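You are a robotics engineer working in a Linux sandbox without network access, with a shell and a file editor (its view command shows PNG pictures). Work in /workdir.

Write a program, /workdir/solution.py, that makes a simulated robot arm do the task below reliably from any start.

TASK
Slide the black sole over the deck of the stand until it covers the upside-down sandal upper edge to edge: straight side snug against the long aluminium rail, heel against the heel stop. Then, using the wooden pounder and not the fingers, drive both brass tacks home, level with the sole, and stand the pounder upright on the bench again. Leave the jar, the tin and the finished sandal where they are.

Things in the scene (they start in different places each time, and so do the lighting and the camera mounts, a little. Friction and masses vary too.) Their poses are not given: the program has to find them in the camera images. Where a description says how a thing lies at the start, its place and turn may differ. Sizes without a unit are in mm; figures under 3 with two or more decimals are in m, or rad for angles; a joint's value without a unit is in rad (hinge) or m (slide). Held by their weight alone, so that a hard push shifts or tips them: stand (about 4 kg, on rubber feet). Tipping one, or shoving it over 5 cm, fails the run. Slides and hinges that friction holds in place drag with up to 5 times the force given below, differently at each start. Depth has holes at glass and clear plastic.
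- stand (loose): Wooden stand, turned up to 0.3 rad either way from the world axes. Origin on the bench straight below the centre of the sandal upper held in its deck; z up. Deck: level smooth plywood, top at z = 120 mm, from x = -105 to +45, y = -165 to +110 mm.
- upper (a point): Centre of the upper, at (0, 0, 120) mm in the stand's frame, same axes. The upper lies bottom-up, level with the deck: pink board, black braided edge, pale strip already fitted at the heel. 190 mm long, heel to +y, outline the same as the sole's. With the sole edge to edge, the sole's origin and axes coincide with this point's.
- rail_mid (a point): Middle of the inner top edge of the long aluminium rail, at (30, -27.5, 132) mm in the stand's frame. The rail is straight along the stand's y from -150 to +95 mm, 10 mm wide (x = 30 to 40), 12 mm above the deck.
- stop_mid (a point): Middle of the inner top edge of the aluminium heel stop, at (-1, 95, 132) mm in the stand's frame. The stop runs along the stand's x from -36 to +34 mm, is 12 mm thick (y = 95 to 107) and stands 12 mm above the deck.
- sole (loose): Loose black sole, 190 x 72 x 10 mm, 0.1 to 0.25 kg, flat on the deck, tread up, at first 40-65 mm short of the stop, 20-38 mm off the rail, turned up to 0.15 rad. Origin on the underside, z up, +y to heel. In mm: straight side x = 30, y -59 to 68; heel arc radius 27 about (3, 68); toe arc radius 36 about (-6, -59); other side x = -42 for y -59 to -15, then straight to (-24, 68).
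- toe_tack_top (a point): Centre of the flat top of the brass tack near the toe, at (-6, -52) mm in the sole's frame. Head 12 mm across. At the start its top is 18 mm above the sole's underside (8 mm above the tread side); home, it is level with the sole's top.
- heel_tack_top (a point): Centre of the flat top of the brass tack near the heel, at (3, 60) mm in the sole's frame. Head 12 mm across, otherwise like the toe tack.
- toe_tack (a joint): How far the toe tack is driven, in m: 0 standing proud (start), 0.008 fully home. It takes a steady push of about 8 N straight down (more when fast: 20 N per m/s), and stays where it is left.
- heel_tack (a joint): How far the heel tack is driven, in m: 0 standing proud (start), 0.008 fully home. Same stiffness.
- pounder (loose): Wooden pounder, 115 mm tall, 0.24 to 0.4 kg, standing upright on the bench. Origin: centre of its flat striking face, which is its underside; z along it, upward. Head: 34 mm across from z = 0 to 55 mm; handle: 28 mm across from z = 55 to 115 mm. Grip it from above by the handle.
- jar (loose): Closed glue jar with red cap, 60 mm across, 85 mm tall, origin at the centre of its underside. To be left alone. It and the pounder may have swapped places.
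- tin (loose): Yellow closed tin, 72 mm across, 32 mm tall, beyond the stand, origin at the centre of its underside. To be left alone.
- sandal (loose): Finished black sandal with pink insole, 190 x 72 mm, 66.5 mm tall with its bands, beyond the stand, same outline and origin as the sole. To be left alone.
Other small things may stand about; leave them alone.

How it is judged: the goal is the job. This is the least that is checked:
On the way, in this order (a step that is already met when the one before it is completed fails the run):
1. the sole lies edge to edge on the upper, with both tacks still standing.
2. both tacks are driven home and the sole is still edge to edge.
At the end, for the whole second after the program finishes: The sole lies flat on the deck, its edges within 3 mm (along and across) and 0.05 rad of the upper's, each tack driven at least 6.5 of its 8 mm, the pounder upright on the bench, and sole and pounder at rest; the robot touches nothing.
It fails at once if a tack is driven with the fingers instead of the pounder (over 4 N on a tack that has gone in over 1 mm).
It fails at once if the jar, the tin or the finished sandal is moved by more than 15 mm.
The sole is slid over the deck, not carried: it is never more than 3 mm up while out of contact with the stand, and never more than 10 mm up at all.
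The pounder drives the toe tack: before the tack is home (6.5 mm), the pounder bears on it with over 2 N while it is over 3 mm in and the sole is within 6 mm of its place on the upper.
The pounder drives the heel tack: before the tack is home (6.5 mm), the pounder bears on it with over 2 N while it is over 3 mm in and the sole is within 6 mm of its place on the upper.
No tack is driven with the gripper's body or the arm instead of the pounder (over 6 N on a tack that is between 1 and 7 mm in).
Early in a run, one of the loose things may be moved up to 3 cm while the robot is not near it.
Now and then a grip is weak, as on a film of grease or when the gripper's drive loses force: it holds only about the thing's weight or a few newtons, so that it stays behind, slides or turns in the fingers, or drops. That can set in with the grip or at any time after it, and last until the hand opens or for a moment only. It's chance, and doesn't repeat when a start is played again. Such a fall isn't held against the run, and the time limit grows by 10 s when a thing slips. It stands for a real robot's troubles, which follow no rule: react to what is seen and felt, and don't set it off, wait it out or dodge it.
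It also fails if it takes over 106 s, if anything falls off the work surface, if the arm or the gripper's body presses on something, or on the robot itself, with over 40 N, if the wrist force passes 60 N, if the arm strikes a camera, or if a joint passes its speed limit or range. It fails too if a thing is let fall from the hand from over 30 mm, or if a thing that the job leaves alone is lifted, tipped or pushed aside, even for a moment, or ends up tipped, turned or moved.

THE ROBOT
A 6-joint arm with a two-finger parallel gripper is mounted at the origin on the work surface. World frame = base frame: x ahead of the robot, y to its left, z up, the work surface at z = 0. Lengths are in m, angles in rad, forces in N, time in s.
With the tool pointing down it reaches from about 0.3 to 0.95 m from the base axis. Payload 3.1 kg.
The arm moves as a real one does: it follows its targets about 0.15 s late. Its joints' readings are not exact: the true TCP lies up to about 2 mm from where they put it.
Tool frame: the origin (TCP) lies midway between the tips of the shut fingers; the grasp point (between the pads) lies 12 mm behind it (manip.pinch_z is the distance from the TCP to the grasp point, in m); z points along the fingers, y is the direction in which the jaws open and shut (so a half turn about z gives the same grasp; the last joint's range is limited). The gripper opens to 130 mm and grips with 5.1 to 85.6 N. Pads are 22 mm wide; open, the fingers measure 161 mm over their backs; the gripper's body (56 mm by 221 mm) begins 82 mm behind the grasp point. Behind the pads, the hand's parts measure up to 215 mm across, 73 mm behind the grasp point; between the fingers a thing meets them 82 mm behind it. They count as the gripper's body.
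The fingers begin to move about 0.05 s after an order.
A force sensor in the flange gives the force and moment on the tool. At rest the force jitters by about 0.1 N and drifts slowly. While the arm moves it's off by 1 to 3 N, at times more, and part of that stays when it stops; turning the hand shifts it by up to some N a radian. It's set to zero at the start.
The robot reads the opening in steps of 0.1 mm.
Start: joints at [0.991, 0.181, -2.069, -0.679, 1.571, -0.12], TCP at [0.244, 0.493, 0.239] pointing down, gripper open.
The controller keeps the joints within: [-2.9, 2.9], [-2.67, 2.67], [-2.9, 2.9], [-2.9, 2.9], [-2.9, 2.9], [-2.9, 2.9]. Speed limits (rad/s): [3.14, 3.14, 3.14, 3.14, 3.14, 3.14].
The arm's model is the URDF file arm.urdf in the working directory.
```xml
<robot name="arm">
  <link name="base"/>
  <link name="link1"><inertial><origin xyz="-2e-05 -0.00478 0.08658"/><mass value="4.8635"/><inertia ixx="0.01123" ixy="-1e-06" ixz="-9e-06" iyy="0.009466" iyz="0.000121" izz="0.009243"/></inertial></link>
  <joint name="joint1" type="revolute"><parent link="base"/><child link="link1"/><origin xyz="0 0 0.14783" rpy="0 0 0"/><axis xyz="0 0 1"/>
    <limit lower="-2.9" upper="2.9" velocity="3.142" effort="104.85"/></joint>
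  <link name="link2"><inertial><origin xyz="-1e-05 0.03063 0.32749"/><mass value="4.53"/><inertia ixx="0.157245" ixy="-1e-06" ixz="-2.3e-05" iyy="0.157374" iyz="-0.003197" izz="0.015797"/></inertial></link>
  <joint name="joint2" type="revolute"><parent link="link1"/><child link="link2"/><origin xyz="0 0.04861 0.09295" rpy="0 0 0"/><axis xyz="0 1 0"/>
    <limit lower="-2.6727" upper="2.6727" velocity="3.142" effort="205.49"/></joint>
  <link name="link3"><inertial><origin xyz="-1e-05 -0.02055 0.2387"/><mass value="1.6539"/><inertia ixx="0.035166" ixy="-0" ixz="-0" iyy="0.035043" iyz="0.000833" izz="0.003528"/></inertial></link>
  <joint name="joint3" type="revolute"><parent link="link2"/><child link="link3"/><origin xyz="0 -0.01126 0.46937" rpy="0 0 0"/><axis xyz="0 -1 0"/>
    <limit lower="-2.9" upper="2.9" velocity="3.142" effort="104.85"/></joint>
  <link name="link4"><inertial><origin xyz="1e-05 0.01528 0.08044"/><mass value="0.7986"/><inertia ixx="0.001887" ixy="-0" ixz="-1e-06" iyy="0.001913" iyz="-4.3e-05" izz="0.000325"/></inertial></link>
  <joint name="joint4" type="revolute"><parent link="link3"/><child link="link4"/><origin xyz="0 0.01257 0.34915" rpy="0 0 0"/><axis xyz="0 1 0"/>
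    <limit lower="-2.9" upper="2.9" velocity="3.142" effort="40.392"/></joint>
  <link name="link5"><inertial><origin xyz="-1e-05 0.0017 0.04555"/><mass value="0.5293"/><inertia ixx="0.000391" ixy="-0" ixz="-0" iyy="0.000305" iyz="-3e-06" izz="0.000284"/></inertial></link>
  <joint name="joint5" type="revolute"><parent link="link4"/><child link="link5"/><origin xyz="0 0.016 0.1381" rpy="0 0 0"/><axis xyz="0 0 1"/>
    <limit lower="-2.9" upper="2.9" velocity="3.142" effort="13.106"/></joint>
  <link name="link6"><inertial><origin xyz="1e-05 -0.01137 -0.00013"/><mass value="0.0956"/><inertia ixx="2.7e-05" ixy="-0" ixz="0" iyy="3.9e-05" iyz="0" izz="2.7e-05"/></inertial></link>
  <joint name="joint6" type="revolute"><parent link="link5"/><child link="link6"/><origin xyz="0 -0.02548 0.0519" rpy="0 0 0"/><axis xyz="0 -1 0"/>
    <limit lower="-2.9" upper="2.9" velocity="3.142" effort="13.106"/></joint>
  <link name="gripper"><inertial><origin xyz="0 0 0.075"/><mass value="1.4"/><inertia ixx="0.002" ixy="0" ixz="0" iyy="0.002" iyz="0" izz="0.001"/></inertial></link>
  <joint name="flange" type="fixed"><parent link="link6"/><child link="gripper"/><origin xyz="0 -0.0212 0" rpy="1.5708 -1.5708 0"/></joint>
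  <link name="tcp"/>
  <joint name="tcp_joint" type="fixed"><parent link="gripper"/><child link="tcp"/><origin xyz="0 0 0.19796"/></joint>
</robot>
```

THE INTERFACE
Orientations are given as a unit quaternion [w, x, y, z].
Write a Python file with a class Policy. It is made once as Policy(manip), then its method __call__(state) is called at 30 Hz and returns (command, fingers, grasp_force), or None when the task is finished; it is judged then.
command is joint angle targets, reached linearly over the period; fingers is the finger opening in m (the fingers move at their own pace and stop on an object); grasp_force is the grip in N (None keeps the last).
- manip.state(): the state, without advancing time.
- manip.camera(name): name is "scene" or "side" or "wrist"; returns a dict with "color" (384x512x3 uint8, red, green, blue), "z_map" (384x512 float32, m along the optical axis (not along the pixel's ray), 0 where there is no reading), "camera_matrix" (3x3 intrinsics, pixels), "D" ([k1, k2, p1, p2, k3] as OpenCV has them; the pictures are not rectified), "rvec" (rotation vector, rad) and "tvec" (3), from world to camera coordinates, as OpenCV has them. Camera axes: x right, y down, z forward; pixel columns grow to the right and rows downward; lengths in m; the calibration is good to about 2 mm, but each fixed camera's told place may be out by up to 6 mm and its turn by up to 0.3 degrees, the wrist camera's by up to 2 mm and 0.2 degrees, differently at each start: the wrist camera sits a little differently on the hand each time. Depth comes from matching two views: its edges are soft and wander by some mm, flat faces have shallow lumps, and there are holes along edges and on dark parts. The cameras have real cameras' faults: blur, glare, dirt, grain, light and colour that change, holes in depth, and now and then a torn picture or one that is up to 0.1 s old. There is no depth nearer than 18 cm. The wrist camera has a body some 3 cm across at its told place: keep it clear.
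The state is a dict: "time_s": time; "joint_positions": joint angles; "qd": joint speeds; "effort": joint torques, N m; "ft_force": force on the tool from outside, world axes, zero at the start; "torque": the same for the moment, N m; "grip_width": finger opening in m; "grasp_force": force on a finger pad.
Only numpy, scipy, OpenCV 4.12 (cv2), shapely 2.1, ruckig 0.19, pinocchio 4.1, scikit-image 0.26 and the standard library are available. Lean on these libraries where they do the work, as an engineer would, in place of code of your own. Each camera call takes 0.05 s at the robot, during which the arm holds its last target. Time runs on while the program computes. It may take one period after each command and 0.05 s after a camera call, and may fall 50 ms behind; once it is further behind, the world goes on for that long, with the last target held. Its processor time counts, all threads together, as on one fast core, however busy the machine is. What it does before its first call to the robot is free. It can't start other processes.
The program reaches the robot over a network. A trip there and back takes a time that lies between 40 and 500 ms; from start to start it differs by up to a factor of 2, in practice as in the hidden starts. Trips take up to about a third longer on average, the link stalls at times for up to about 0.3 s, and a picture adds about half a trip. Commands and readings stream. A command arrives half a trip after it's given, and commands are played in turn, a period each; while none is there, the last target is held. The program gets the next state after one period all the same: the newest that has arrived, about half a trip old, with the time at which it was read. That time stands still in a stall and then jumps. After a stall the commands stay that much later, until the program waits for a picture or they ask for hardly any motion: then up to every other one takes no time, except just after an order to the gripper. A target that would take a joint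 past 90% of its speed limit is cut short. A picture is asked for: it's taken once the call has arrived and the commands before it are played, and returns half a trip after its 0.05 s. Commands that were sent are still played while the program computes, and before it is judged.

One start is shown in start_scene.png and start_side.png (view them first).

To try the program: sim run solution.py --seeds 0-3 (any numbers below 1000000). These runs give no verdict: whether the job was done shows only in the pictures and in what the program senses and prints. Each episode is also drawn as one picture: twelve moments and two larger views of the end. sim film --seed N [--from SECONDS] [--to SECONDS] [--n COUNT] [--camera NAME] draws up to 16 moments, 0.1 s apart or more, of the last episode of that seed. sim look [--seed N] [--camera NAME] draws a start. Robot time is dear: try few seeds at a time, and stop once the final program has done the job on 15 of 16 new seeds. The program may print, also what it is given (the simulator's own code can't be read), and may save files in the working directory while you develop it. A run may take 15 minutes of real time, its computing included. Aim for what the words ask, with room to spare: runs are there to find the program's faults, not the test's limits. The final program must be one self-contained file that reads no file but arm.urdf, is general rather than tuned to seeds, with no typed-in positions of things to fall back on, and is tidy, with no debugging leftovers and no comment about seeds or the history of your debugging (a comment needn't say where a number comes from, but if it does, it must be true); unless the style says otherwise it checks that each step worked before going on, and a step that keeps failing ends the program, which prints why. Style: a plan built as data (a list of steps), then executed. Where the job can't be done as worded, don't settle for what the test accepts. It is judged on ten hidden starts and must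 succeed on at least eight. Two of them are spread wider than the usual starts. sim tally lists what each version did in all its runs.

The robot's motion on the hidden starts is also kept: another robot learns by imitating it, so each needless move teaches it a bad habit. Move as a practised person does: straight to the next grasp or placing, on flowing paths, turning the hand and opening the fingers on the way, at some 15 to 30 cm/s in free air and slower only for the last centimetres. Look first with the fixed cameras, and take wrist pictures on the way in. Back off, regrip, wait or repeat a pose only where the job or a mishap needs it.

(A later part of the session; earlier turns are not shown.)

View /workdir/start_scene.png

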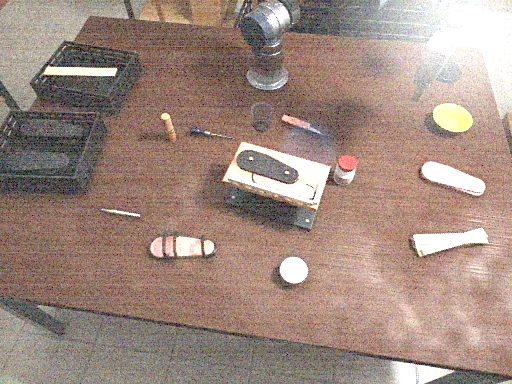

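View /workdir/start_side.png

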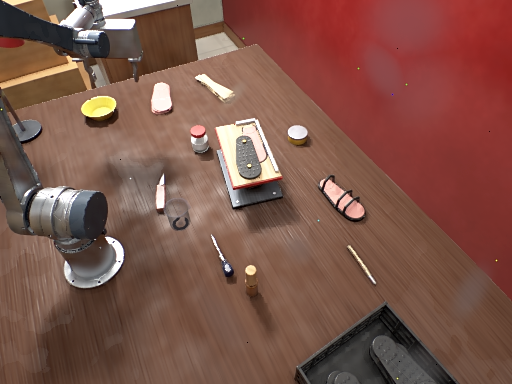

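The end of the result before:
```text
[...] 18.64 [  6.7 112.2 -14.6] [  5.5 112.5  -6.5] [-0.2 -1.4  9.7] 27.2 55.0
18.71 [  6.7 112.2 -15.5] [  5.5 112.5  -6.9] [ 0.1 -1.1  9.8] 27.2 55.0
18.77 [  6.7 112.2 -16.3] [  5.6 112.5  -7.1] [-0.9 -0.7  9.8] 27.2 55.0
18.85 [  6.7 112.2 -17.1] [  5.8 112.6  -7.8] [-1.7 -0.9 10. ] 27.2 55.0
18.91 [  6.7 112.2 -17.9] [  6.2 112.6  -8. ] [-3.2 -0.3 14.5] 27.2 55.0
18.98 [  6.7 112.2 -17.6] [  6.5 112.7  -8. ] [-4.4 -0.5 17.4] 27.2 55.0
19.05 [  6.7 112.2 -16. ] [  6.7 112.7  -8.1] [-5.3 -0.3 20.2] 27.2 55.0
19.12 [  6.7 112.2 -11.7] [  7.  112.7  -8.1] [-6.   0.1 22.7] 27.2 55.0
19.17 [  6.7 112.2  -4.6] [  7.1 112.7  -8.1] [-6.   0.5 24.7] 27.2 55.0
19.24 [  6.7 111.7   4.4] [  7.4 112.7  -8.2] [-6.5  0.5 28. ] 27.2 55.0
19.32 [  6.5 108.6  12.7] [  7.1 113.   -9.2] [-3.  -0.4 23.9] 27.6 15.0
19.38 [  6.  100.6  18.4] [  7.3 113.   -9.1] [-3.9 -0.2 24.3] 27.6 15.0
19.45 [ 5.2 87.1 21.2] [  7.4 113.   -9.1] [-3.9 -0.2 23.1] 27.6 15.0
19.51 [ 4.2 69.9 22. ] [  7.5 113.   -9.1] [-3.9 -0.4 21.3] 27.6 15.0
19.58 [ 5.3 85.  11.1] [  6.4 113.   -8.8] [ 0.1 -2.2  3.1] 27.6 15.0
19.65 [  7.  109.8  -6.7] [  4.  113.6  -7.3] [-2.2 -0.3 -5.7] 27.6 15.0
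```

```bash
cd /workdir; cat > solution.py <<'E'
"""Slide a sole onto a sandal upper and drive its two tacks with a wooden pounder.

The job is the list PLAN at the end of this file. Each step is a generator that
yields once per control period and raises StepFailed when its check fails.

A planar pose is (x, y, turn). A hand pose is (x, y, z, yaw, pitch) of the TCP;
at zero yaw and pitch the hand points down with its jaws along the world's y.
Lengths are in m, angles in rad, forces in N.
"""
from collections import Counter, deque, namedtuple

import cv2
import numpy as np
import pinocchio as pin
import shapely
from scipy import ndimage, optimize

PERIOD = 1 / 30

# The stand, in its own frame. The fence is the rail together with the heel stop.
DECK_Z = 0.120
DECK = shapely.box(-0.105, -0.165, 0.045, 0.110)
FENCE = shapely.box(0.030, -0.150, 0.040, 0.095) | shapely.box(-0.036, 0.095, 0.034, 0.107)
CORNER = np.array([0.030, 0.095])

# The sole, in its own frame.
SOLE = shapely.union_all([shapely.Point(0.003, 0.068).buffer(0.027),
                          shapely.Point(-0.006, -0.059).buffer(0.036),
                          shapely.Point(-0.042, -0.015)]).convex_hull
SOLE_TOP, TACK_TOP = DECK_Z + 0.010, DECK_Z + 0.018
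TACKS = {"toe": np.array([-0.006, -0.052]), "heel": np.array([0.003, 0.060])}

POUNDER_TALL, HANDLE_WIDE, HEAD_WIDE = 0.115, 0.028, 0.034


class StepFailed(Exception):
    """A step's check failed."""


# ---------------------------------------------------------------- planar geometry

def rotation(angle):
    return np.array([[np.cos(angle), -np.sin(angle)], [np.sin(angle), np.cos(angle)]])


def wrap(angle):
    return (angle + np.pi) % (2 * np.pi) - np.pi


def bearing(vector):
    return np.arctan2(vector[1], vector[0])


def out_of(frame, xy):
    """Points given in `frame`, expressed in the frame's parent."""
    return np.asarray(xy) @ rotation(frame[2]).T + frame[:2]


def into(frame, xy):
    """Points given in the parent of `frame`, expressed in `frame`."""
    return (np.asarray(xy) - frame[:2]) @ rotation(frame[2])


def long_axis(xy):
    return np.linalg.eigh(np.cov(xy.T))[1][:, 1]


class Outline:
    """Signed distance to a polygon (negative inside), tabulated on a grid."""
    CELL, REACH = 0.001, 0.25

    def __init__(self, polygon):
        axis = np.arange(-self.REACH, self.REACH, self.CELL)
        x, y = np.meshgrid(axis, axis, indexing="ij")
        self.table = shapely.distance(polygon.boundary, shapely.points(x, y))
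        self.table[shapely.contains_xy(polygon, x, y)] *= -1

    def __call__(self, frame, xy):
        cells = (into(frame, np.atleast_2d(xy)) + self.REACH) / self.CELL
        return ndimage.map_coordinates(self.table, cells.T, order=1, mode="nearest")


DECK_EDGE, FENCE_EDGE, SOLE_EDGE = Outline(DECK), Outline(FENCE), Outline(SOLE)


# ---------------------------------------------------------------- perception

def cloud_of(picture, stride=1):
    """The picture's depth readings as world points, and the camera's place."""
    depth = picture["z_map"][::stride, ::stride]
    rows, columns = np.nonzero(depth > 0)
    if len(rows) < 0.2 * depth.size:
        raise StepFailed("the picture has hardly any depth")
    pixels = np.c_[columns, rows].astype(np.float32)[:, None] * stride
    rays = cv2.undistortPoints(pixels, picture["camera_matrix"], picture["D"])[:, 0]
    to_camera = cv2.Rodrigues(picture["rvec"])[0]
    local = np.c_[rays, np.ones(len(rays))] * depth[rows, columns, None]
    return (local - picture["tvec"]) @ to_camera, -picture["tvec"] @ to_camera


def thinned(items, most):
    return items[::len(items) // most + 1]


def heights_over_plane(points, level, tolerances):
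    """Heights above the nearly level plane that the points close to `level` form."""
    basis = np.c_[points[:, :2], np.ones(len(points))]
    heights = points[:, 2] - level
    for tolerance in tolerances:
        near = thinned(np.flatnonzero(abs(heights) < tolerance), 4000)
        if len(near) < 200:
            raise StepFailed("no level surface where one is expected")
        heights = points[:, 2] - basis @ np.linalg.lstsq(basis[near], points[near, 2], rcond=None)[0]
    return heights


class BenchMap:
    """What the fixed cameras see, laid out from above, with heights taken from the bench."""
    CELL, REACH = 0.004, 1.0

    def __init__(self, pictures):
        parts = []
        for picture in pictures:
            p, _ = cloud_of(picture)
            p = p[(np.hypot(p[:, 0], p[:, 1]) < self.REACH) & (p[:, 0] > 0) & (p[:, 2] > -0.04)]
            parts.append(np.c_[p[:, :2], heights_over_plane(p, 0.0, (0.025, 0.010, 0.006))])
        self.points = np.vstack(parts)

    def layer(self, low, high=np.inf):
        """The cells that hold a point between two heights."""
        p = self.points[(self.points[:, 2] > low) & (self.points[:, 2] < high)]
        size = round(self.REACH / self.CELL)
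        grid = np.zeros((size, 2 * size), np.float32)
        grid[tuple(((p[:, :2] + [0, self.REACH]) / self.CELL).astype(int).T)] = 1
        return grid

    def place_of(self, cells):
        return (np.asarray(cells) + 0.5) * self.CELL - [0, self.REACH]

    def count(self, layer, inner, outer):
        """For each cell, the number of the layer's cells in a ring around it."""
        reach = int(outer / self.CELL)
        radius = np.hypot(*(np.indices((2 * reach + 1,) * 2) - reach)) * self.CELL
        return cv2.filter2D(layer, -1, ((radius >= inner) & (radius <= outer)).astype(np.float32))

    def peak(self, score, least):
        return self.place_of(np.unravel_index(score.argmax(), score.shape)) if score.max() >= least else None

    def stand(self):
        """The stand's rough pose, from the rectangle of its deck."""
        mask = cv2.morphologyEx(self.layer(DECK_Z - 0.012, DECK_Z + 0.025), cv2.MORPH_CLOSE, np.ones((3, 3)))
        mask = cv2.morphologyEx(mask, cv2.MORPH_OPEN, np.ones((5, 5))).astype(np.uint8)
        deck_size = np.ptp(np.reshape(DECK.bounds, (2, 2)), axis=0)
        candidates = []
        for contour in cv2.findContours(mask, cv2.RETR_EXTERNAL, cv2.CHAIN_APPROX_SIMPLE)[0]:
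            centre, size, degrees = cv2.minAreaRect(self.place_of(contour[:, 0, ::-1]).astype(np.float32))
            turn = wrap(2 * np.radians(degrees + 90 * (size[0] > size[1]))) / 2
            origin = centre - rotation(turn) @ DECK.centroid.coords[0]
            candidates.append((abs(np.sort(size) - deck_size).sum(), *origin, turn))
        if not candidates or min(candidates)[0] > 0.10:
            raise StepFailed("the stand is not to be seen")
        return np.array(min(candidates)[1:])

    def upright_pounder(self, floor=0.0):
        """The rough place of a slim, lone post as tall as the pounder, or None."""
        top = floor + POUNDER_TALL
        return self.peak(self.count(self.layer(top - 0.020, top + 0.015), 0, 0.018)
                         - 0.5 * self.count(self.layer(top - 0.020, top + 0.040), 0.032, 0.048)
                         - 0.1 * self.count(self.layer(top - 0.045, top - 0.020), 0.032, 0.048)
                         - self.count(self.layer(top + 0.025, top + 0.050), 0, 0.048), 10)

    def lying_pounder(self, earlier, floor):
        """The rough place of something as thick as the pounder that was not there `earlier`, or None."""
        old = cv2.dilate(earlier.layer(floor + 0.020, floor + 0.060), np.ones((3, 3)))
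        tall = cv2.dilate(self.layer(floor + 0.060, floor + 0.090), np.ones((3, 3)))
        new = self.layer(floor + 0.022, floor + 0.050) * (1 - old) * (1 - tall)
        return self.peak(self.count(new, 0, 0.058), 45)


def fit_outline(distance, guess, xy, inside, bands):
    """Adjust `guess` until the points marked `inside` lie inside an outline and the rest outside.

    Each round uses only the points within one of `bands` of the edge or, in the
    first, on its wrong side. Returns the fit and the share of misplaced points.
    """
    sign = np.where(inside, 1.0, -1.0)
    for round_, band in enumerate(bands):
        away = sign * distance(guess, xy)
        used = thinned(np.flatnonzero((away > -band) & ((away < band) | (round_ == 0))), 1500)
        if len(used) < 50:
            raise StepFailed("an outline is not where it is expected")

        def misfit(pose, points=xy[used], signs=sign[used]):
            return np.logaddexp(0, signs * distance(pose, points) / 0.0005)

        guess = optimize.least_squares(misfit, guess, loss="soft_l1", f_scale=2.0, xtol=1e-4, ftol=1e-3,
                                       x_scale=np.resize([0.001, 0.001, 0.01], len(guess)), max_nfev=20).x
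    return guess, np.mean(sign * distance(guess, xy) > 0.002)


def sight_stand(picture, guess):
    """From a wrist picture: the stand's pose, the sole's pose on it and how proud each visible tack stands."""
    points, eye = cloud_of(picture, stride=2)
    points = points[points[:, 2] < TACK_TOP + 0.010]
    high = points[abs(points[:, 2] - DECK_Z) < 0.015, 2]
    if len(high) < 2000:
        raise StepFailed("the deck is not in the wrist picture")
    heights = heights_over_plane(points, np.percentile(high, 25), (0.004, 0.003))

    # Things below the deck count where their rays pass its level.
    on_top = heights > -0.006
    level = points[:, 2] - np.where(on_top, 0, heights)
    xy = eye[:2] + (points[:, :2] - eye[:2]) * ((eye[2] - level) / (eye[2] - points[:, 2]))[:, None]
    near = DECK_EDGE(guess, xy) < 0.050
    stand, _ = fit_outline(DECK_EDGE, guess, xy[near], on_top[near], (0.040, 0.006))

    keep = on_top & (DECK_EDGE(stand, xy) < 0.030)
    xy, heights = xy[keep], heights[keep]
    raised = heights > 0.0055
    clear = FENCE_EDGE(stand, xy) > 0.004
    blob = xy[raised & clear]
    if len(blob) < 1000:
        raise StepFailed("the sole is not in the wrist picture")
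    fits = []
    for turn in bearing(long_axis(blob)) + np.array([-np.pi / 2, np.pi / 2]):
        start = np.r_[blob.mean(axis=0) - rotation(turn) @ SOLE.centroid.coords[0], turn]
        fits.append(fit_outline(SOLE_EDGE, start, xy[clear], raised[clear], (0.010,)))
    sole = min(fits, key=lambda fit: fit[1])[0]

    def relief(poses, places):
        return np.minimum(FENCE_EDGE(poses[:3], places), SOLE_EDGE(poses[3:], places))

    poses, misplaced = fit_outline(relief, np.r_[stand, sole], xy, raised, (0.005, 0.002))
    if misplaced > 0.01:
        raise StepFailed("the wrist picture does not match the stand and the sole")
    stand, sole = poses[:3], poses[3:]

    proud = {}
    for name, place in TACKS.items():
        radius = np.linalg.norm(xy - out_of(sole, place), axis=1)
        head, tread = heights[radius < 0.0045], heights[(radius > 0.010) & (radius < 0.018)]
        if min(len(head), len(tread)) >= 5:
            proud[name] = np.median(head) - np.median(tread)
    return stand, np.r_[into(stand, sole[:2]), wrap(sole[2] - stand[2])], proud


def blobs(picture, around, reach, low, high):
    """The connected sets of points between two heights near a place, largest first."""
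    points, _ = cloud_of(picture)
    points = points[(points[:, 2] > low) & (points[:, 2] < high)
                    & (np.linalg.norm(points[:, :2] - around, axis=1) < reach)]
    cells = tuple(((points[:, :2] - around + reach) / 0.002).astype(int).T)
    grid = np.zeros((int(reach / 0.001) + 1,) * 2, bool)
    grid[cells] = True
    labels = ndimage.label(grid, np.ones((3, 3)))[0][cells]
    return [points[labels == label] for label, size in Counter(labels.tolist()).most_common() if size > 250]


def sight_upright_pounder(picture, guess, floor):
    """From a wrist picture: the centre of the face of the pounder that stands near `guess`."""
    top = floor + POUNDER_TALL
    for blob in blobs(picture, guess, 0.075, top - 0.012, top + 0.018):
        z = np.median(blob[:, 2])
        centre, radius = cv2.minEnclosingCircle(blob[blob[:, 2] > z - 0.003, :2].astype(np.float32))
        if abs(2 * radius - HANDLE_WIDE) < 0.005:
            return np.r_[centre, z - POUNDER_TALL]
    raise StepFailed("the pounder is not standing where it should")


def sight_lying_pounder(picture, guess, floor):
    """From a wrist picture: the centre of the lying pounder's face, and the bearing of its handle."""
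    for blob in blobs(picture, guess, 0.110, floor + 0.021, floor + 0.055):
        frame = np.r_[blob[:, :2].mean(axis=0), bearing(long_axis(blob[:, :2]))]
        along, across = into(frame, blob[:, :2]).T
        first, last = np.percentile(along, [0.5, 99.5])
        ends = [along < first + 0.040, along > last - 0.040]
        widths = [np.ptp(np.percentile(across[end], [2, 98])) for end in ends]
        if abs(last - first - POUNDER_TALL) < 0.012 and abs(max(widths) - HEAD_WIDE) < 0.008:
            head = np.argmax(widths)
            z = np.percentile(blob[ends[1 - head], 2], 90) - HANDLE_WIDE / 2
            return np.r_[out_of(frame, [(first, last)[head], 0]), z], frame[2] + head * np.pi
    raise StepFailed("the fallen pounder cannot be made out")


# ---------------------------------------------------------------- the arm

FREE, LIFT, NEAR, SLIDE = 0.28, 0.15, 0.10, 0.08   # speeds, m/s
TURN_RATE = 1.5                                    # rad/s that go with the speed FREE
PAD_WIDE, FINGER_THICK, PINCH_Z = 0.022, 0.012, 0.0115
JOINT_GIVE = 1 / np.array([0.8, 1.0, 0.5, 0.2, 0.2, 0.2])   # the joints' relative compliance
UP = np.array([0.0, 0.0, 1.0, 0.0, 0.0])

# Boxes (centre, half size) in the tool frame that hold the half open hand, with a margin.
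HAND_BOXES = [([0, 0, -0.025], [0.016, 0.052, 0.028]), ([0, 0, -0.065], [0.022, 0.080, 0.025]),
              ([0, 0, -0.140], [0.036, 0.118, 0.062]), ([0.068, 0, -0.180], [0.030, 0.035, 0.030])]


def hand(xy, z, yaw, pitch=0.0):
    return np.array([xy[0], xy[1], z, yaw, pitch])


def attitude(pose):
    return pin.rpy.rpyToMatrix(0, pose[4], pose[3]) @ np.diag([1.0, -1.0, -1.0])


def backed_off(pose, distance):
    """The hand pose drawn back along the fingers."""
    return pose - np.r_[attitude(pose)[:, 2] * distance, 0, 0]


def crowding(pose, obstacles):
    """How many obstacle points lie in or over the hand."""
    columns = np.vstack([obstacles - [0, 0, drop] for drop in (0, 0.03, 0.06, 0.09)])
    local = (columns - pose[:3]) @ attitude(pose)
    return sum(np.all(abs(local - centre) < half, axis=1).sum() for centre, half in HAND_BOXES)


class Arm:
    """Kinematics, the latest readings and the orders, with motions as generators."""

    def __init__(self):
        self.model = pin.buildModelFromUrdf("arm.urdf")
        self.data = self.model.createData()
        self.tcp = self.model.getFrameId("tcp")
        self.state = self.joints = self.target = self.opening = self.grip = None
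        self.fresh = True        # whether the latest reading is a new one
        self.held_up_at = None   # the height at which the tool bears on something
        self.stride = 0.0        # the target's latest step in a glide
        self.forces = deque(maxlen=8)

    def placement(self, joints):
        pin.framesForwardKinematics(self.model, self.data, joints)
        return self.data.oMf[self.tcp]

    def jacobian(self):
        return pin.computeFrameJacobian(self.model, self.data, self.joints, self.tcp, pin.LOCAL_WORLD_ALIGNED)

    def read(self, state):
        self.fresh = self.state is None or state["time_s"] > self.state["time_s"]
        self.state = state
        self.forces.append(state["ft_force"])
        if self.target is None:
            self.joints, self.target, self.opening = state["joint_positions"].copy(), self.pose, self.width

    def orders(self):
        wanted = attitude(self.target)
        for _ in range(10):
            at = self.placement(self.joints)
            error = np.r_[self.target[:3] - at.translation, pin.log3(wanted @ at.rotation.T)]
            if abs(error).max() < 1e-6:
                break
            self.joints = self.joints + np.linalg.lstsq(self.jacobian(), error, rcond=1e-3)[0]
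        return self.joints + self.bracing(), self.opening, self.grip

    def bracing(self):
        """Joint offsets that keep the tool from skewing sideways while it is pressed down."""
        if self.held_up_at is None or self.target[2] >= self.held_up_at:
            self.held_up_at = None
            return 0.0
        jacobian = self.jacobian()
        give = JOINT_GIVE * jacobian[2]
        straight_up = np.linalg.solve(jacobian, np.eye(6)[2])
        return (self.held_up_at - self.target[2]) * (straight_up - give / (jacobian[2] @ give))

    @property
    def pose(self):
        at = self.placement(self.state["joint_positions"])
        r = at.rotation
        return np.r_[at.translation, np.arctan2(r[0, 1], -r[1, 1]), np.arctan2(-r[2, 0], -r[2, 2])]

    @property
    def width(self):
        return self.state["grip_width"]

    @property
    def force(self):
        return np.mean(list(self.forces)[-2:], axis=0)

    def recent_force(self):
        return np.median(self.forces, axis=0)

    def above(self, z):
        """The target, raised to at least `z`."""
        return hand(self.target, max(z, self.target[2]), *self.target[3:])

    def hold(self, seconds, until=lambda: False):
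        for _ in range(round(seconds / PERIOD)):
            if until():
                return
            yield

    def glide(self, legs, until=lambda: False, blend=0.4):
        """Move through (pose, speed) legs with rounded corners; True if `until` cut the move short."""
        poses = np.array([self.target] + [pose for pose, _ in legs])
        steps = abs(np.diff(poses, axis=0))
        lengths = np.maximum(np.linalg.norm(steps[:, :3], axis=1), steps[:, 3:].max(axis=1) * FREE / TURN_RATE)
        times = np.r_[0, np.cumsum(lengths / [speed for _, speed in legs] + 1e-6)]
        window = np.hanning(round(blend / PERIOD) + 2)[1:-1]
        clock = np.arange(2 - len(window), np.ceil(times[-1] / PERIOD) + len(window)) * PERIOD
        path = np.column_stack([np.convolve(np.interp(clock, times, track), window / window.sum(), "valid")
                                for track in poses.T])
        for pose in path:
            if until():
                return True
            self.target, self.stride = pose, pose - self.target
            yield
        self.stride = 0.0
        return False

    def brake(self):
        """Come to a soft stop from a glide that was cut short."""
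        for share in (0.8, 0.6, 0.4, 0.2):
            self.target = self.target + share * self.stride
            yield

    def relax(self):
        """Bring the target back to where the hand is."""
        yield from self.glide([(self.pose, 2 * FREE)], blend=0.1)

    def feel(self, direction, speed, reach, touched):
        """Creep along `direction` until `touched()` and stay there; False if nothing is within `reach`."""
        direction = np.r_[direction, 0, 0]
        for _ in range(round(reach / speed / PERIOD)):
            if touched():
                self.target = self.target + direction * min(0, (self.pose - self.target) @ direction)
                return True
            self.target = self.target + direction * speed * PERIOD
            yield
            yield from self.hold(0.5, lambda: self.fresh)
        return False

    def close_fingers(self, grip):
        """Shut the fingers and wait until they have come to a stop."""
        start, widths = self.width, deque(maxlen=3)

        def stopped():
            if self.fresh:
                widths.append(self.width)
            return len(widths) == 3 and max(widths) < start - 0.002 and np.ptp(widths) < 0.0005

        yield from self.hold(0.1)
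        self.opening, self.grip = 0.0, grip
        yield from self.hold(1.5, stopped)

    def open_fingers(self, opening):
        """Open the fingers and wait until they have let go."""
        clear = min(self.width + 0.003, opening - 0.001)
        self.opening = opening
        yield from self.hold(1.0, lambda: self.width > clear)


# ---------------------------------------------------------------- the job

TIP_Z = DECK_Z + 0.0035       # fingertips beside the sole
OVER_Z = TACK_TOP + 0.012     # fingertips clear of all that is on the deck
VIEW_Z, WIDE_VIEW_Z = 0.235, 0.265
GRIP_Z = 0.060                # fingertips over the pounder's face: just above the head's shoulder
CARRY_Z = SOLE_TOP + POUNDER_TALL + 0.003   # clears the sole even if the pounder sags to the fingertips
HANDLE_OPENING = 0.060

CARRY_GRIP, FIRM_GRIP = 15.0, 55.0
KNOCK, LANDING = 22.0, 9.0    # forces, in all and upward, that stop a move
MOST_PRESS = 45.0

# Two pad edges cradle the sole, on the outer side of the toe and on the slanted side.
# Either, pushing alone, turns the sole towards the other.
CRADLE_POINTS = np.array([[-0.0212, -0.0916], [-0.0365, 0.0104]])
CRADLE_SPAN = np.linalg.norm(CRADLE_POINTS[1] - CRADLE_POINTS[0])
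CRADLE_TURN = bearing(CRADLE_POINTS[1] - CRADLE_POINTS[0]) - np.pi / 2
CRADLE_PLACE = CRADLE_POINTS.mean(axis=0) - rotation(CRADLE_TURN) @ [PAD_WIDE / 2, 0]


class Pinch:
    """A grasp across the sole at a given y of its frame."""

    def __init__(self, y):
        left, _, right, _ = (SOLE & shapely.box(-1, y - PAD_WIDE / 2, 1, y + PAD_WIDE / 2)).bounds
        self.place, self.width = np.array([(left + right) / 2, y]), right - left
        self.opening = self.width + 0.010
        half = np.array([self.opening / 2 + FINGER_THICK, PAD_WIDE / 2])
        self.corners = np.array(shapely.box(*self.place - half, *self.place + half).exterior.coords)

    def room(self, sole):
        """The gap between the open fingers and the rail."""
        return CORNER[0] - out_of(sole, self.corners)[:, 0].max()


WAIST = Pinch(-0.028)         # where the sole's sides are parallel
NARROWER = [Pinch(y) for y in np.arange(0.0, 0.075, 0.01)]
LEAST_ROOM = 0.002


class Job:
    """The steps, and what is known of the scene. Knowledge that may be stale is set to None."""

    def __init__(self, manip, arm):
        self.manip, self.arm = manip, arm
        self.bench = None                   # the fixed cameras' map
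        self.stand = None                   # pose on the bench
        self.sole = None                    # pose on the stand
        self.pounder = None                 # its place on the bench
        self.standing_tacks = set(TACKS)
        self.checked = False                # sole and tacks were seen to be home
        self.holding = self.astray = False  # of the pounder
        self.hang = GRIP_Z                  # from the TCP down to the held pounder's face

    # What is known

    def sole_within(self, gap, turn):
        return abs(self.sole[:2]).max() < gap and abs(self.sole[2]) < turn

    def sole_snug(self):
        return self.checked or self.sole_within(0.0015, 0.02)

    def sole_askew(self):
        return abs(self.sole[2]) > 0.4

    def sole_hemmed_in(self):
        return self.sole_askew() and WAIST.room(self.sole) < LEAST_ROOM

    def dropped(self):
        return self.holding and self.arm.width < HANDLE_WIDE - 0.008

    def on_sole(self, sole, place, z, turn):
        return hand(out_of(self.stand, out_of(sole, place)), z, self.stand[2] + sole[2] + turn)

    def roomiest(self, poses, around):
        """The first of the hand poses that is clear of the things seen around the pounder, or else the clearest."""
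        points = self.bench.points
        distance = np.linalg.norm(points[:, :2] - around, axis=1)
        points = points[(distance < 0.25) & (distance > 0.045) & (points[:, 2] > 0.040) & (points[:, 2] < DECK_Z)]
        deck = np.array(DECK.exterior.segmentize(0.002).coords)
        points = np.vstack([points, np.c_[out_of(self.stand, deck), np.full(len(deck), SOLE_TOP)]])
        return min(poses, key=lambda pose: max(crowding(pose, points), 8))

    # Moving and looking

    def mishap(self, why):
        """Forget what a knock or a fall here may have changed, and fail the step."""
        at = self.arm.pose[:2]
        if DECK_EDGE(self.stand, at)[0] < 0.060:
            self.sole, self.checked = None, False
        if self.dropped():
            self.holding, self.astray = False, np.linalg.norm(at - self.pounder) > 0.030
            why = "the pounder slipped out of the fingers"
        raise StepFailed(why)

    def move(self, legs, may_land=False):
        """Glide, watching for knocks and for the loss of the pounder; True if it ends by landing on something."""
        arm = self.arm
        free = False    # the first readings may still show the previous contact

        def blocked():
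            nonlocal free
            size, upward = np.linalg.norm(arm.force), arm.force[2]
            free = free or (size < KNOCK * 0.7 and upward < LANDING / 2)
            return free and (size > KNOCK or may_land and upward > LANDING)

        if not (yield from arm.glide(legs, lambda: self.dropped() or blocked())):
            return False
        yield from arm.brake() if self.dropped() else arm.relax()
        if self.dropped() or not may_land or np.linalg.norm(arm.target[:2] - legs[-1][0][:2]) > 0.008:
            self.mishap("the hand met something on its way")
        return True

    def bench_map(self):
        return BenchMap([self.manip.camera(name) for name in ("scene", "side")])

    def wrist_reading(self, read, *known):
        """Let the hand settle and read a wrist picture; take another if it is spoilt."""
        yield from self.arm.hold(0.17)
        for _ in range(2):
            try:
                return read(self.manip.camera("wrist"), *known)
            except StepFailed:
                yield
        return read(self.manip.camera("wrist"), *known)

    def view_stand(self, z, yaw, clear_z=OVER_Z):
        """Rise to `clear_z`, go over the stand and measure it, the sole and the tacks."""
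        self.sole, self.checked = None, False
        view = hand(out_of(self.stand, [-0.050, -0.025]), z, yaw)
        yield from self.move([(self.arm.above(clear_z), LIFT), (view, FREE)])
        self.stand, self.sole, proud = yield from self.wrist_reading(sight_stand, self.stand)
        self.standing_tacks -= proud.keys()
        self.standing_tacks |= {name for name, height in proud.items() if height > 0.0012}
        self.checked = not self.standing_tacks and self.sole_within(0.0022, 0.035)

    def survey(self):
        yield
        bench = self.bench_map()
        self.stand = bench.stand()
        if self.pounder is None:
            self.pounder = bench.upright_pounder()
        if self.pounder is None:
            raise StepFailed("the pounder is not to be seen")
        self.bench = bench

    def look_at_stand(self):
        if self.arm.opening == 0:
            yield from self.arm.open_fingers(self.arm.width + 0.010)
        try:
            yield from self.view_stand(WIDE_VIEW_Z, self.stand[2])
        except StepFailed:
            self.bench = None
            raise

    # The sole

    def drag_sole(self, pinch, path):
        """Pinch the sole, slide it through the poses of `path`, let go and look."""
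        arm = self.arm
        jaws = -np.sign(self.sole[2]) * np.pi / 2
        arm.opening = pinch.opening
        yield from self.move([(self.on_sole(self.sole, pinch.place, OVER_Z + 0.010, jaws), FREE),
                              (self.on_sole(self.sole, pinch.place, TIP_Z, jaws), SLIDE)])
        yield from arm.close_fingers(CARRY_GRIP)
        if abs(arm.width - pinch.width) > 0.006:
            self.mishap("the fingers missed the sole")
        z = min(arm.pose[2], TIP_Z + 0.001)
        yield from self.move([(self.on_sole(sole, pinch.place, z, jaws), speed) for sole, speed in path])
        yield from arm.hold(0.1)
        yield from arm.open_fingers(pinch.opening)
        yield from self.view_stand(VIEW_Z, self.stand[2] + CRADLE_TURN, OVER_Z + 0.010)

    def draw_sole_off_rail(self):
        pinch = next((pinch for pinch in NARROWER if pinch.room(self.sole) >= LEAST_ROOM), None)
        if pinch is None:
            raise StepFailed("no finger fits between the sole and the rail")
        yield from self.drag_sole(pinch, [(self.sole - [0.015 - WAIST.room(self.sole), 0, 0], SLIDE)])
        if self.sole_hemmed_in():
            raise StepFailed("the sole is still too close to the rail")

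    def turn_sole(self):
        """Swing the sole round on the deck, giving the rail and the stop a berth."""
        outline = np.vstack([SOLE.exterior.coords, WAIST.corners])
        path = np.linspace(self.sole, [-0.022, -0.030, 0], 25)[1:]
        for sole in path:
            sole[:2] -= np.maximum(out_of(sole, outline).max(axis=0) - CORNER + 0.007, 0)
        yield from self.drag_sole(WAIST, [(sole, 0.22) for sole in path])
        if self.sole_askew():
            raise StepFailed("the sole did not turn with the hand")

    def slide_sole(self):
        """Push the sole towards the corner, then feel it home: first to the rail, then along it to the stop."""
        arm = self.arm

        def cradle(sole, shy, z=TIP_Z):
            return self.on_sole(np.array(sole), CRADLE_PLACE - shy, z, CRADLE_TURN)

        arm.opening, arm.grip = CRADLE_SPAN, FIRM_GRIP
        shy = np.array([0.009, 0.005])
        yield from self.move([(cradle(self.sole, shy, OVER_Z), FREE), (cradle(self.sole, shy), SLIDE),
                              (cradle(self.sole, shy / 4), SLIDE / 2), (cradle([-0.004, -0.007, 0], 0), SLIDE)])

        # With the toe finger eased off, the side finger alone lays the sole flat against the rail.
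        arm.opening = CRADLE_SPAN + 0.006
        across, along = np.c_[rotation(self.stand[2]).T, [0, 0]]
        zero = arm.recent_force()
        yield from arm.feel(across, 0.007, 0.014, lambda: (zero - arm.force) @ across > 2.5)
        # The share of the sideways force discounts the rail's friction.
        yield from arm.feel(along, 0.010, 0.024, lambda: (zero - arm.force) @ (along - 0.4 * across) > 3.0)
        yield from arm.open_fingers(CRADLE_SPAN + 0.016)
        yield from self.view_stand(VIEW_Z, arm.target[3])
        if not self.sole_snug():
            raise StepFailed("the sole is not snug in the corner")

    # The pounder

    def sight_pounder(self, read, guess, floor, z, yaw):
        """Go over a rough place and measure the pounder there."""
        arm = self.arm
        arm.opening = HANDLE_OPENING + 0.010
        view = hand(guess - rotation(yaw) @ [0.015, 0], z, yaw)
        yield from self.move([(arm.above(max(OVER_Z, z - 0.030)), 0.2), (view, FREE)])
        return (yield from self.wrist_reading(read, guess, floor))

    def grip_yaw(self):
        """A yaw for the upright pounder's handle: the present one, if that leaves the hand room."""
        turns = [0, 0.4, -0.4, 0.8, -0.8, 1.2, -1.2]
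        return self.roomiest([hand(self.pounder, GRIP_Z, self.arm.target[3] + turn) for turn in turns],
                             self.pounder)[3]

    def find_pounder(self):
        try:
            face = yield from self.sight_pounder(sight_upright_pounder, self.pounder, 0.0, 0.180, self.grip_yaw())
        except StepFailed:
            self.astray = True
            raise
        self.pounder = face[:2]

    def grasp_handle(self, pose, approach):
        arm = self.arm
        arm.opening = HANDLE_OPENING
        yield from self.move([(backed_off(pose, approach), 0.2), (pose, 0.13)])
        yield from arm.close_fingers(CARRY_GRIP)
        if abs(arm.width - HANDLE_WIDE) > 0.003:
            yield from arm.open_fingers(HANDLE_OPENING)
            raise StepFailed("the fingers missed the pounder's handle")
        self.holding, self.hang = True, GRIP_Z

    def take_pounder(self):
        yield from self.grasp_handle(hand(self.pounder, GRIP_Z, self.grip_yaw()), 0.075)

    def arch(self, low, high):
        """Waypoints up from a pose by the bench that reach the height of `high` short of the deck."""
        line = np.linspace(low, high, 30)
        top = line[np.argmax(DECK_EDGE(self.stand, line[:, :2]) < 0.060)]
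        return [low + 0.090 * UP, hand(top, high[2], *top[3:])]

    def bring_down(self, legs, onto):
        """Carry the pounder along `legs`, and down to just short of `onto`; returns the force in free air."""
        landed = yield from self.move([*legs, (onto + 0.005 * UP, NEAR)], may_land=True)
        return min(self.arm.recent_force()[2], -2.0) if landed else self.arm.recent_force()[2]

    def drive_tack(self):
        """Drive the nearest standing tack."""
        arm = self.arm
        places = {name: out_of(self.stand, out_of(self.sole, TACKS[name])) for name in self.standing_tacks}
        name = min(places, key=lambda tack: np.linalg.norm(places[tack] - arm.target[:2]))
        onto = hand(places[name], TACK_TOP + self.hang, arm.target[3])
        if arm.target[2] < DECK_Z:
            over = hand(onto, CARRY_Z, onto[3])
            legs = [(pose, FREE) for pose in [*self.arch(arm.target, over), over]] + [(onto + 0.025 * UP, LIFT)]
        else:
            over = onto + 0.025 * UP
            legs = [(arm.above(over[2]), LIFT), (over, FREE)]
        zero = yield from self.bring_down(legs, onto)
        yield from self.press(zero)
        self.standing_tacks.remove(name)

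    def press(self, zero):
        """Push down until the tack has given way and the force rises again as the face meets the sole."""
        arm = self.arm
        loaded = []     # (height, force) since the face met the tack
        while True:
            force, z = arm.force[2] - zero, arm.pose[2]
            if force > 5.0:
                arm.grip = FIRM_GRIP
                loaded.append((z, force))
            sliding = [earlier for height, earlier in loaded if height > z + 0.0015]
            home = sliding and loaded[0][0] - z > 0.0055 and force > sliding[-1] + 5.0
            overrun = z < SOLE_TOP + GRIP_Z - 0.015
            if home or overrun or force > MOST_PRESS or self.dropped():
                break
            speed = 0.016 * (1 - max(force, 0) / (MOST_PRESS + 6))
            arm.target = arm.target - UP * speed * PERIOD * arm.fresh
            arm.held_up_at = z - 0.2 * speed
            yield
        self.hang, arm.grip = z - SOLE_TOP, CARRY_GRIP
        if overrun or self.dropped():
            self.mishap("the pounder met nothing firm over the tack")

    def check_work(self):
        yield from self.view_stand(CARRY_Z, self.arm.target[3], TACK_TOP + self.hang + 0.015)
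        if not self.checked:
            raise StepFailed("a tack still stands proud" if self.standing_tacks else "the sole has shifted")

    def set_down(self, route, onto):
        """Carry the pounder along `route`, feel for the bench and let go."""
        arm = self.arm
        zero = yield from self.bring_down([*route, (onto + 0.030 * UP, FREE)], onto)
        yield from arm.feel([0, 0, -1], 0.015, 0.025, lambda: arm.force[2] - zero > 3.5)
        self.holding = False
        yield from arm.open_fingers(HANDLE_OPENING)

    def put_pounder_back(self):
        arm = self.arm
        onto = hand(self.pounder, self.hang, arm.target[3])
        route = []
        if np.linalg.norm(arm.target[:2] - self.pounder) > 0.020:
            start = arm.above(CARRY_Z)
            route = [(start, LIFT)] + [(pose, FREE) for pose in self.arch(onto, start)[::-1]]
        if arm.target[4]:
            onto[4] = arm.target[4]
        yield from self.set_down(route, onto)

    def retrieve_pounder(self):
        """Find the pounder after a fall and, unless it stands on the bench, stand it in its place again."""
        arm = self.arm
        arm.opening = HANDLE_OPENING + 0.010
        yield from self.move([(arm.above(0.320), FREE)])
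        yield from arm.hold(0.3)
        bench = self.bench_map()
        place = bench.upright_pounder()
        if place is not None:
            self.pounder, self.astray = place, False
            return
        for floor in (DECK_Z, 0.0):
            place = bench.lying_pounder(self.bench, floor)
            if place is not None:
                yield from self.stand_pounder_up(place, floor)
                break
        else:
            place = bench.upright_pounder(DECK_Z + 0.005)
            if place is None:
                raise StepFailed("the pounder is nowhere to be seen")
            yaw = arm.target[3]
            face = yield from self.sight_pounder(sight_upright_pounder, place, DECK_Z + 0.005, 0.320, yaw)
            yield from self.grasp_handle(hand(face, face[2] + GRIP_Z, yaw), 0.075)
            yield from self.put_pounder_back()
        self.astray = False

    def stand_pounder_up(self, guess, floor):
        """Take the lying pounder with the hand leaning over its handle, and swing it upright."""
        arm = self.arm
        face, heading = yield from self.sight_pounder(sight_lying_pounder, guess, floor,
                                                      max(floor + 0.140, OVER_Z + 0.020), arm.target[3])
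        # Of the two like grasps, the one with the camera facing outward keeps the last joint in range.
        side = 1 if np.cos(heading - bearing(face)) > 0 else -1
        yaw = bearing(face) + wrap(heading + (side < 0) * np.pi - bearing(face))
        grip_at = 0.082
        spot = face[:2] + rotation(heading) @ [grip_at, 0]
        grasps = [hand(spot, face[2] + 0.004, yaw, side * lean) for lean in (0.7, 0.45, 0.2)]
        grasp = self.roomiest([backed_off(pose, -PINCH_Z) for pose in grasps], spot)
        yield from self.move([(hand(backed_off(grasp, 0.060), arm.target[2], *grasp[3:]), FREE)])
        yield from self.grasp_handle(grasp, 0.060)
        arm.grip = FIRM_GRIP

        outward = bearing(self.pounder)
        stood = [hand(self.pounder + rotation(outward + turn) @ [-side * 0.004, 0], grip_at, outward + turn,
                      grasp[4] - side * np.pi / 2) for turn in (0, 0.6, -0.6, 1.2, -1.2)]
        onto = self.roomiest([backed_off(pose, -PINCH_Z) for pose in stood], self.pounder)
        self.hang = onto[2]
        high = CARRY_Z if DECK_EDGE(self.stand, np.linspace(spot, self.pounder, 10)).min() < 0.120 else OVER_Z
        yield from self.set_down([(arm.above(high), 0.2), (hand(onto, high, *onto[3:]), 0.2)], onto)
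        yield from self.move([(backed_off(arm.target, 0.070), LIFT)])


# ---------------------------------------------------------------- the plan

Step = namedtuple("Step", "name action needed")

PLAN = [
    Step("survey the bench", Job.survey, lambda job: job.bench is None),
    Step("free the hand after a mishap", Job.put_pounder_back, lambda job: job.holding),
    Step("retrieve the fallen pounder", Job.retrieve_pounder, lambda job: job.astray),
    Step("look at the stand", Job.look_at_stand, lambda job: job.sole is None),
    Step("draw the sole off the rail", Job.draw_sole_off_rail, Job.sole_hemmed_in),
    Step("turn the sole heel to the stop", Job.turn_sole, Job.sole_askew),
    Step("slide the sole into the corner", Job.slide_sole, lambda job: not job.sole_snug()),
    Step("find the pounder", Job.find_pounder, lambda job: job.standing_tacks),
    Step("take the pounder", Job.take_pounder, lambda job: job.standing_tacks),
    Step("drive the nearer tack", Job.drive_tack, lambda job: job.standing_tacks),
    Step("drive the other tack", Job.drive_tack, lambda job: job.standing_tacks),
    Step("check sole and tacks", Job.check_work, lambda job: not job.checked),
    Step("put the pounder back", Job.put_pounder_back, lambda job: job.holding),
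    Step("see that the pounder stands", Job.find_pounder, lambda job: True),
]
MOST_FAILURES = 4


def execute(plan, job):
    """Run the steps that are needed, in turn; start over after a failure, unless that step keeps failing."""
    failures = Counter()
    while True:
        for step in plan:
            try:
                if step.needed(job):
                    yield from step.action(job)
            except StepFailed as failure:
                print(f"{job.arm.state['time_s']:.1f} s, {step.name}: {failure}")
                failures[step.name] += 1
                if failures[step.name] == MOST_FAILURES:
                    print(f"Giving up: '{step.name}' failed {MOST_FAILURES} times.")
                    return
                break
        else:
            print("Done: the sole is in place, both tacks are home and the pounder stands on the bench.")
            return


class Policy:
    def __init__(self, manip):
        self.arm = Arm()
        self.job = Job(manip, self.arm)
        self.progress = execute(PLAN, self.job)

    def __call__(self, state):
        self.arm.read(state)
        try:
            next(self.progress)
        except StopIteration:
            return None
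        return self.arm.orders()
E
cat > wrap.py <<'E'


import pickle as _pk, time as _tm, traceback as _tb
np.set_printoptions(precision=4, suppress=True, linewidth=160)
_P = Policy; _now = {}
class _M:
    def __init__(s, m, log): s.m, s.log = m, log
    def camera(s, n):
        d = s.m.camera(n); s.log['pics'].append((n, d, len(s.log['ticks']))); return d
def _spy(name, fmt):
    f = globals()[name]
    def g(*a):
        try: r = f(*a)
        except StepFailed as e: print('  retake', name, e); raise
        print(f"  {_now['t']:.1f}", fmt(r)); return r
    globals()[name] = g
_spy('sight_stand', lambda r: f"stand {r[0]} sole {r[1]*1000} tacks {[round(float(v)*1000,1) for v in r[2].values()]}")
_spy('sight_upright_pounder', lambda r: f"upright {r}")
_spy('sight_lying_pounder', lambda r: f"lying {r}")
def _tag(st):
    def act(job):
        _now['step'] = st.name; _now['t0'] = _now['t']
        yield from st.action(job)
        if 'drive' in st.name: print('   hang', round(job.hang*1000, 1), 'F', job.arm.force.round(1))
    return Step(st.name, act, st.needed)
PLAN[:] = [_tag(s) for s in PLAN]
def _meddle(s, st, r): return r
class Policy(_P):
    def __init__(s, m):
        s.log = dict(pics=[], ticks=[])
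        super().__init__(_M(m, s.log))
    def __call__(s, st):
        _now['t'] = st['time_s']
        try: r = super().__call__(st)
        except Exception: _tb.print_exc(file=__import__('sys').stdout); r = None
        s.log['ticks'].append((st, s.arm.target.copy(), s.arm.pose, s.arm.opening, _now.get('step'), s.job.stand))
        if r is None:
            f = f'data/r_{int(_tm.time()*1000)%10**8}.pkl'; _pk.dump(s.log, open(f, 'wb')); print('log', f)
        return r and _meddle(s, st, r)
E
cat > /tmp/t6.py <<'E'
import sys;sys.path.insert(0,'.')
from solution import *
import pickle,glob
np.set_printoptions(precision=4,suppress=True,linewidth=170)
for f in sorted(glob.glob('data/run_*')):
    L=pickle.load(open(f,'rb'));B=BenchMap([L['pics'][0][1],L['pics'][1][1]]);S=B.stand();P=B.upright_pounder()
    out=[]
    for n,d,k in L['pics'][2:]:
        if np.linalg.norm(L['ticks'][min(k,len(L['ticks'])-1)][1][:2]-P)<.06:
            try: out.append(sight_upright_pounder(d,P,0))
            except StepFailed as e: out.append(str(e))
    A=Arm();J=Job(None,A);J.bench=B;J.stand=S;J.pounder=out[0][:2];A.target=hand(P,.2,S[2]+CRADLE_TURN)
    print(f,P,out[0],len(out),[o for o in out if isinstance(o,str)],into(S,P),round(J.grip_yaw()-A.target[3],2), B.lying_pounder(B,0),B.upright_pounder(.125))
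E
python3 /tmp/t6.py; cat solution.py wrap.py > dev.py; sim run dev.py --seeds 0,14,27,46,100,103 | grep -v drawn
```

```text
data/run_23445569.pkl [ 0.342 -0.378] [ 0.3561 -0.3679  0.0027] 2 [] [-0.2287 -0.3215] 0.0 None None
data/run_23459482.pkl [ 0.522 -0.342] [ 0.5267 -0.3589  0.0039] 2 [] [-0.0066 -0.3459] 0.0 None None
data/run_23729103.pkl [ 0.434 -0.314] [ 0.4401 -0.3339  0.0031] 2 [] [-0.282  -0.4161] 0.0 None None
data/run_23737942.pkl [0.506 0.254] [0.5288 0.2443 0.0032] 2 [] [-0.1276  0.1611] -0.8 None None
data/run_23740976.pkl [0.514 0.382] [0.5355 0.3662 0.0027] 2 [] [0.0103 0.4706] 0.0 None None
data/run_23784093.pkl [ 0.538 -0.274] [ 0.5481 -0.2716  0.0036] 5 [] [ 0.1315 -0.3651] 0.0 None None
data/run_23907560.pkl [ 0.538 -0.274] [ 0.5478 -0.2718  0.0037] 2 [] [ 0.1315 -0.3651] 0.0 None None
data/run_23910396.pkl [0.398 0.222] [0.4281 0.2102 0.0037] 2 [] [-0.2262  0.2901] 0.0 None None
data/run_23919225.pkl [ 0.57  -0.394] [ 0.5588 -0.4171  0.0021] 4 [] [-0.112  -0.4373] 0.0 None None
data/run_23921255.pkl [0.35  0.338] [0.3585 0.3114 0.0028] 2 [] [-0.263   0.3359] 0.0 None None
data/run_23965684.pkl [ 0.498 -0.434] [ 0.5064 -0.4183  0.0032] 2 [] [-0.0319 -0.3944] 0.0 None None
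data/run_23966772.pkl [0.502 0.35 ] [0.4829 0.3463 0.0017] 2 [] [-0.0919  0.1947] 0.4 None None
data/run_23973349.pkl [ 0.522 -0.382] [ 0.4959 -0.3782  0.0035] 2 [] [-0.0427 -0.414 ] 0.0 None None
data/run_23975996.pkl [ 0.586 -0.342] [ 0.5773 -0.3308  0.0029] 2 [] [-0.0886 -0.4322] 0.0 None None
data/run_24009268.pkl [ 0.474 -0.218] [ 0.454  -0.235   0.0027] 2 [] [-0.0048 -0.3264] 0.0 None None
data/run_24025232.pkl [0.45  0.346] [0.4411 0.3348 0.0025] 4 [] [-0.0629  0.4003] 0.0 None None
seed 0: ran (35.92 s, 0.09 s of it while the program computed)
  peaks (forces smoothed over 0.04 s; joint_speed as a share of its limit): {'wrist_N': 26.95, 'joint_speed': 0.49}
  printed:
      3.2 stand [ 0.6347 -0.0149 -0.2791] sole [ -45.6403  -54.353  2988.8021] tacks [7.7, 7.7]
      10.8 stand [ 0.6345 -0.0153 -0.277 ] sole [-25.5126 -32.2885  12.7193] tacks [7.7, 7.7]
      17.3 stand [ 0.6345 -0.0155 -0.2769] sole [-0.0789  0.3701 -5.8075] tacks [7.9, 7.7]
      19.3 upright [ 0.5265 -0.3588  0.0038]
       hang 60.5 F [ 1.  -4.  14.7]
       hang 60.1 F [ 3.8 -4.8 13.9]
      29.6 stand [ 0.6345 -0.0155 -0.2777] sole [-0.1711 -0.1002 -2.1153] tacks [0.4, 0.1]
      34.3 upright [ 0.5234 -0.36    0.0039]
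    Done: the sole is in place, both tacks are home and the pounder stands on the bench.
    log data/r_24334019.pkl
seed 14: ran (25.88 s, 0.1 s of it while the program computed)
  peaks (forces smoothed over 0.04 s; joint_speed as a share of its limit): {'wrist_N': 22.54, 'joint_speed': 0.3}
  printed:
      3.0 stand [0.6618 0.1194 0.2277] sole [-26.9987 -51.7914  61.0663] tacks [7.8, 7.8]
      9.2 stand [0.6618 0.119  0.2265] sole [-0.1787 -0.2215 -0.3249] tacks [7.8, 7.8]
      10.9 upright [0.5292 0.2448 0.0032]
       hang 60.4 F [-2.3 -0.3 16.8]
       hang 59.9 F [-2.8  0.4 12.7]
      20.2 stand [0.6617 0.1198 0.2262] sole [-0.1668  0.5681  4.7814] tacks [0.2, 0.1]
      24.3 upright [0.5278 0.2461 0.0032]
    Done: the sole is in place, both tacks are home and the pounder stands on the bench.
    log data/r_24314944.pkl
seed 27: ran (36.23 s, 0.05 s of it while the program computed)
  peaks (forces smoothed over 0.04 s; joint_speed as a share of its limit): {'wrist_N': 25.3, 'joint_speed': 0.5}
  printed:
      3.2 stand [ 0.578  -0.0229 -0.0935] sole [  -45.6442   -33.5273 -3130.5934] tacks [7.8, 7.3]
      11.0 stand [ 0.5782 -0.023  -0.0931] sole [-24.3212 -28.5815  -8.4133] tacks [7.5, 7.9]
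      17.6 stand [ 0.5783 -0.0232 -0.0945] sole [ 0.0269  0.5739 -0.0428] tacks [7.9, 7.6]
      20.0 upright [0.3585 0.3113 0.0029]
       hang 60.5 F [-4.9 -1.9 15.6]
       hang 60.0 F [-4.5 -1.2 16.6]
      29.8 stand [ 0.5783 -0.0231 -0.0956] sole [-0.0779  0.2517 -1.3546] tacks [0.3, 0.3]
      34.6 upright [0.3542 0.3111 0.0027]
    Done: the sole is in place, both tacks are home and the pounder stands on the bench.
    log data/r_24329813.pkl
seed 46: ran (35.78 s, 0.08 s of it while the program computed)
  peaks (forces smoothed over 0.04 s; joint_speed as a share of its limit): {'wrist_N': 23.08, 'joint_speed': 0.5}
  printed:
      3.1 stand [0.6424 0.0925 0.0862] sole [  -36.0967   -44.2282 -2927.1102] tacks [7.9, 8.1]
      10.6 stand [0.6421 0.0927 0.0861] sole [-22.7943 -24.6907  -5.4722] tacks [8.1, 7.8]
      16.6 stand [0.6423 0.0925 0.0866] sole [-0.1632 -0.3007  0.1323] tacks [7.6, 7.7]
      19.0 upright [ 0.5773 -0.3306  0.0028]
       hang 60.3 F [-1.6  0.  15. ]
       hang 59.9 F [-2.1 -0.4 15.1]
      29.1 stand [0.6422 0.0925 0.0858] sole [-0.2568 -0.4285  1.068 ] tacks [0.2, 0.1]
      34.1 upright [ 0.5764 -0.3325  0.003 ]
    Done: the sole is in place, both tacks are home and the pounder stands on the bench.
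    log data/r_24336286.pkl
seed 100: ran (33.79 s)
  peaks (forces smoothed over 0.04 s; joint_speed as a share of its limit): {'wrist_N': 22.82, 'joint_speed': 0.25}
  printed:
      3.4 stand [ 0.6295 -0.0622 -0.2655] sole [-20.9143 -50.4199 120.7224] tacks [7.7, 7.8]
      9.6 stand [ 0.6293 -0.0625 -0.2646] sole [-3.0805  0.0756 43.5255] tacks [7.9, 7.8]
    9.6 s, slide the sole into the corner: the sole is not snug in the corner
      15.5 stand [ 0.6293 -0.0627 -0.2656] sole [-0.1888  0.0289  0.0514] tacks [7.8, 7.6]
      17.7 upright [ 0.5069 -0.418   0.0031]
       hang 62.5 F [-4.9  1.7 14.6]
       hang 62.3 F [-5.4  1.5 12.2]
      27.5 stand [ 0.6292 -0.0627 -0.2651] sole [-0.2663  0.2455 -0.1396] tacks [0.1, -0.1]
      32.1 upright [ 0.5065 -0.4192  0.0031]
    Done: the sole is in place, both tacks are home and the pounder stands on the bench.
    log data/r_24385760.pkl
seed 103: ran (30.38 s)
  peaks (forces smoothed over 0.04 s; joint_speed as a share of its limit): {'wrist_N': 33.82, 'joint_speed': 0.26}
  printed:
      3.4 stand [ 0.6015 -0.034   0.2263] sole [-48.036  -50.0836 139.4904] tacks [7.9, 7.8]
      10.4 stand [ 0.6017 -0.0343  0.2266] sole [-0.2724 -0.0684  0.6468] tacks [7.9, 7.8]
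      12.9 upright [0.4411 0.3348 0.0026]
       hang 60.4 F [-0.1 -1.  15.5]
       hang 59.0 F [-2.6 -0.7 17.6]
      23.6 stand [ 0.6016 -0.0346  0.2271] sole [-0.4871 -0.3787 -0.419 ] tacks [0.1, -0.0]
      28.7 upright [0.4427 0.3354 0.0026]
    Done: the sole is in place, both tacks are home and the pounder stands on the bench.
    log data/r_24386355.pkl
6 run
```

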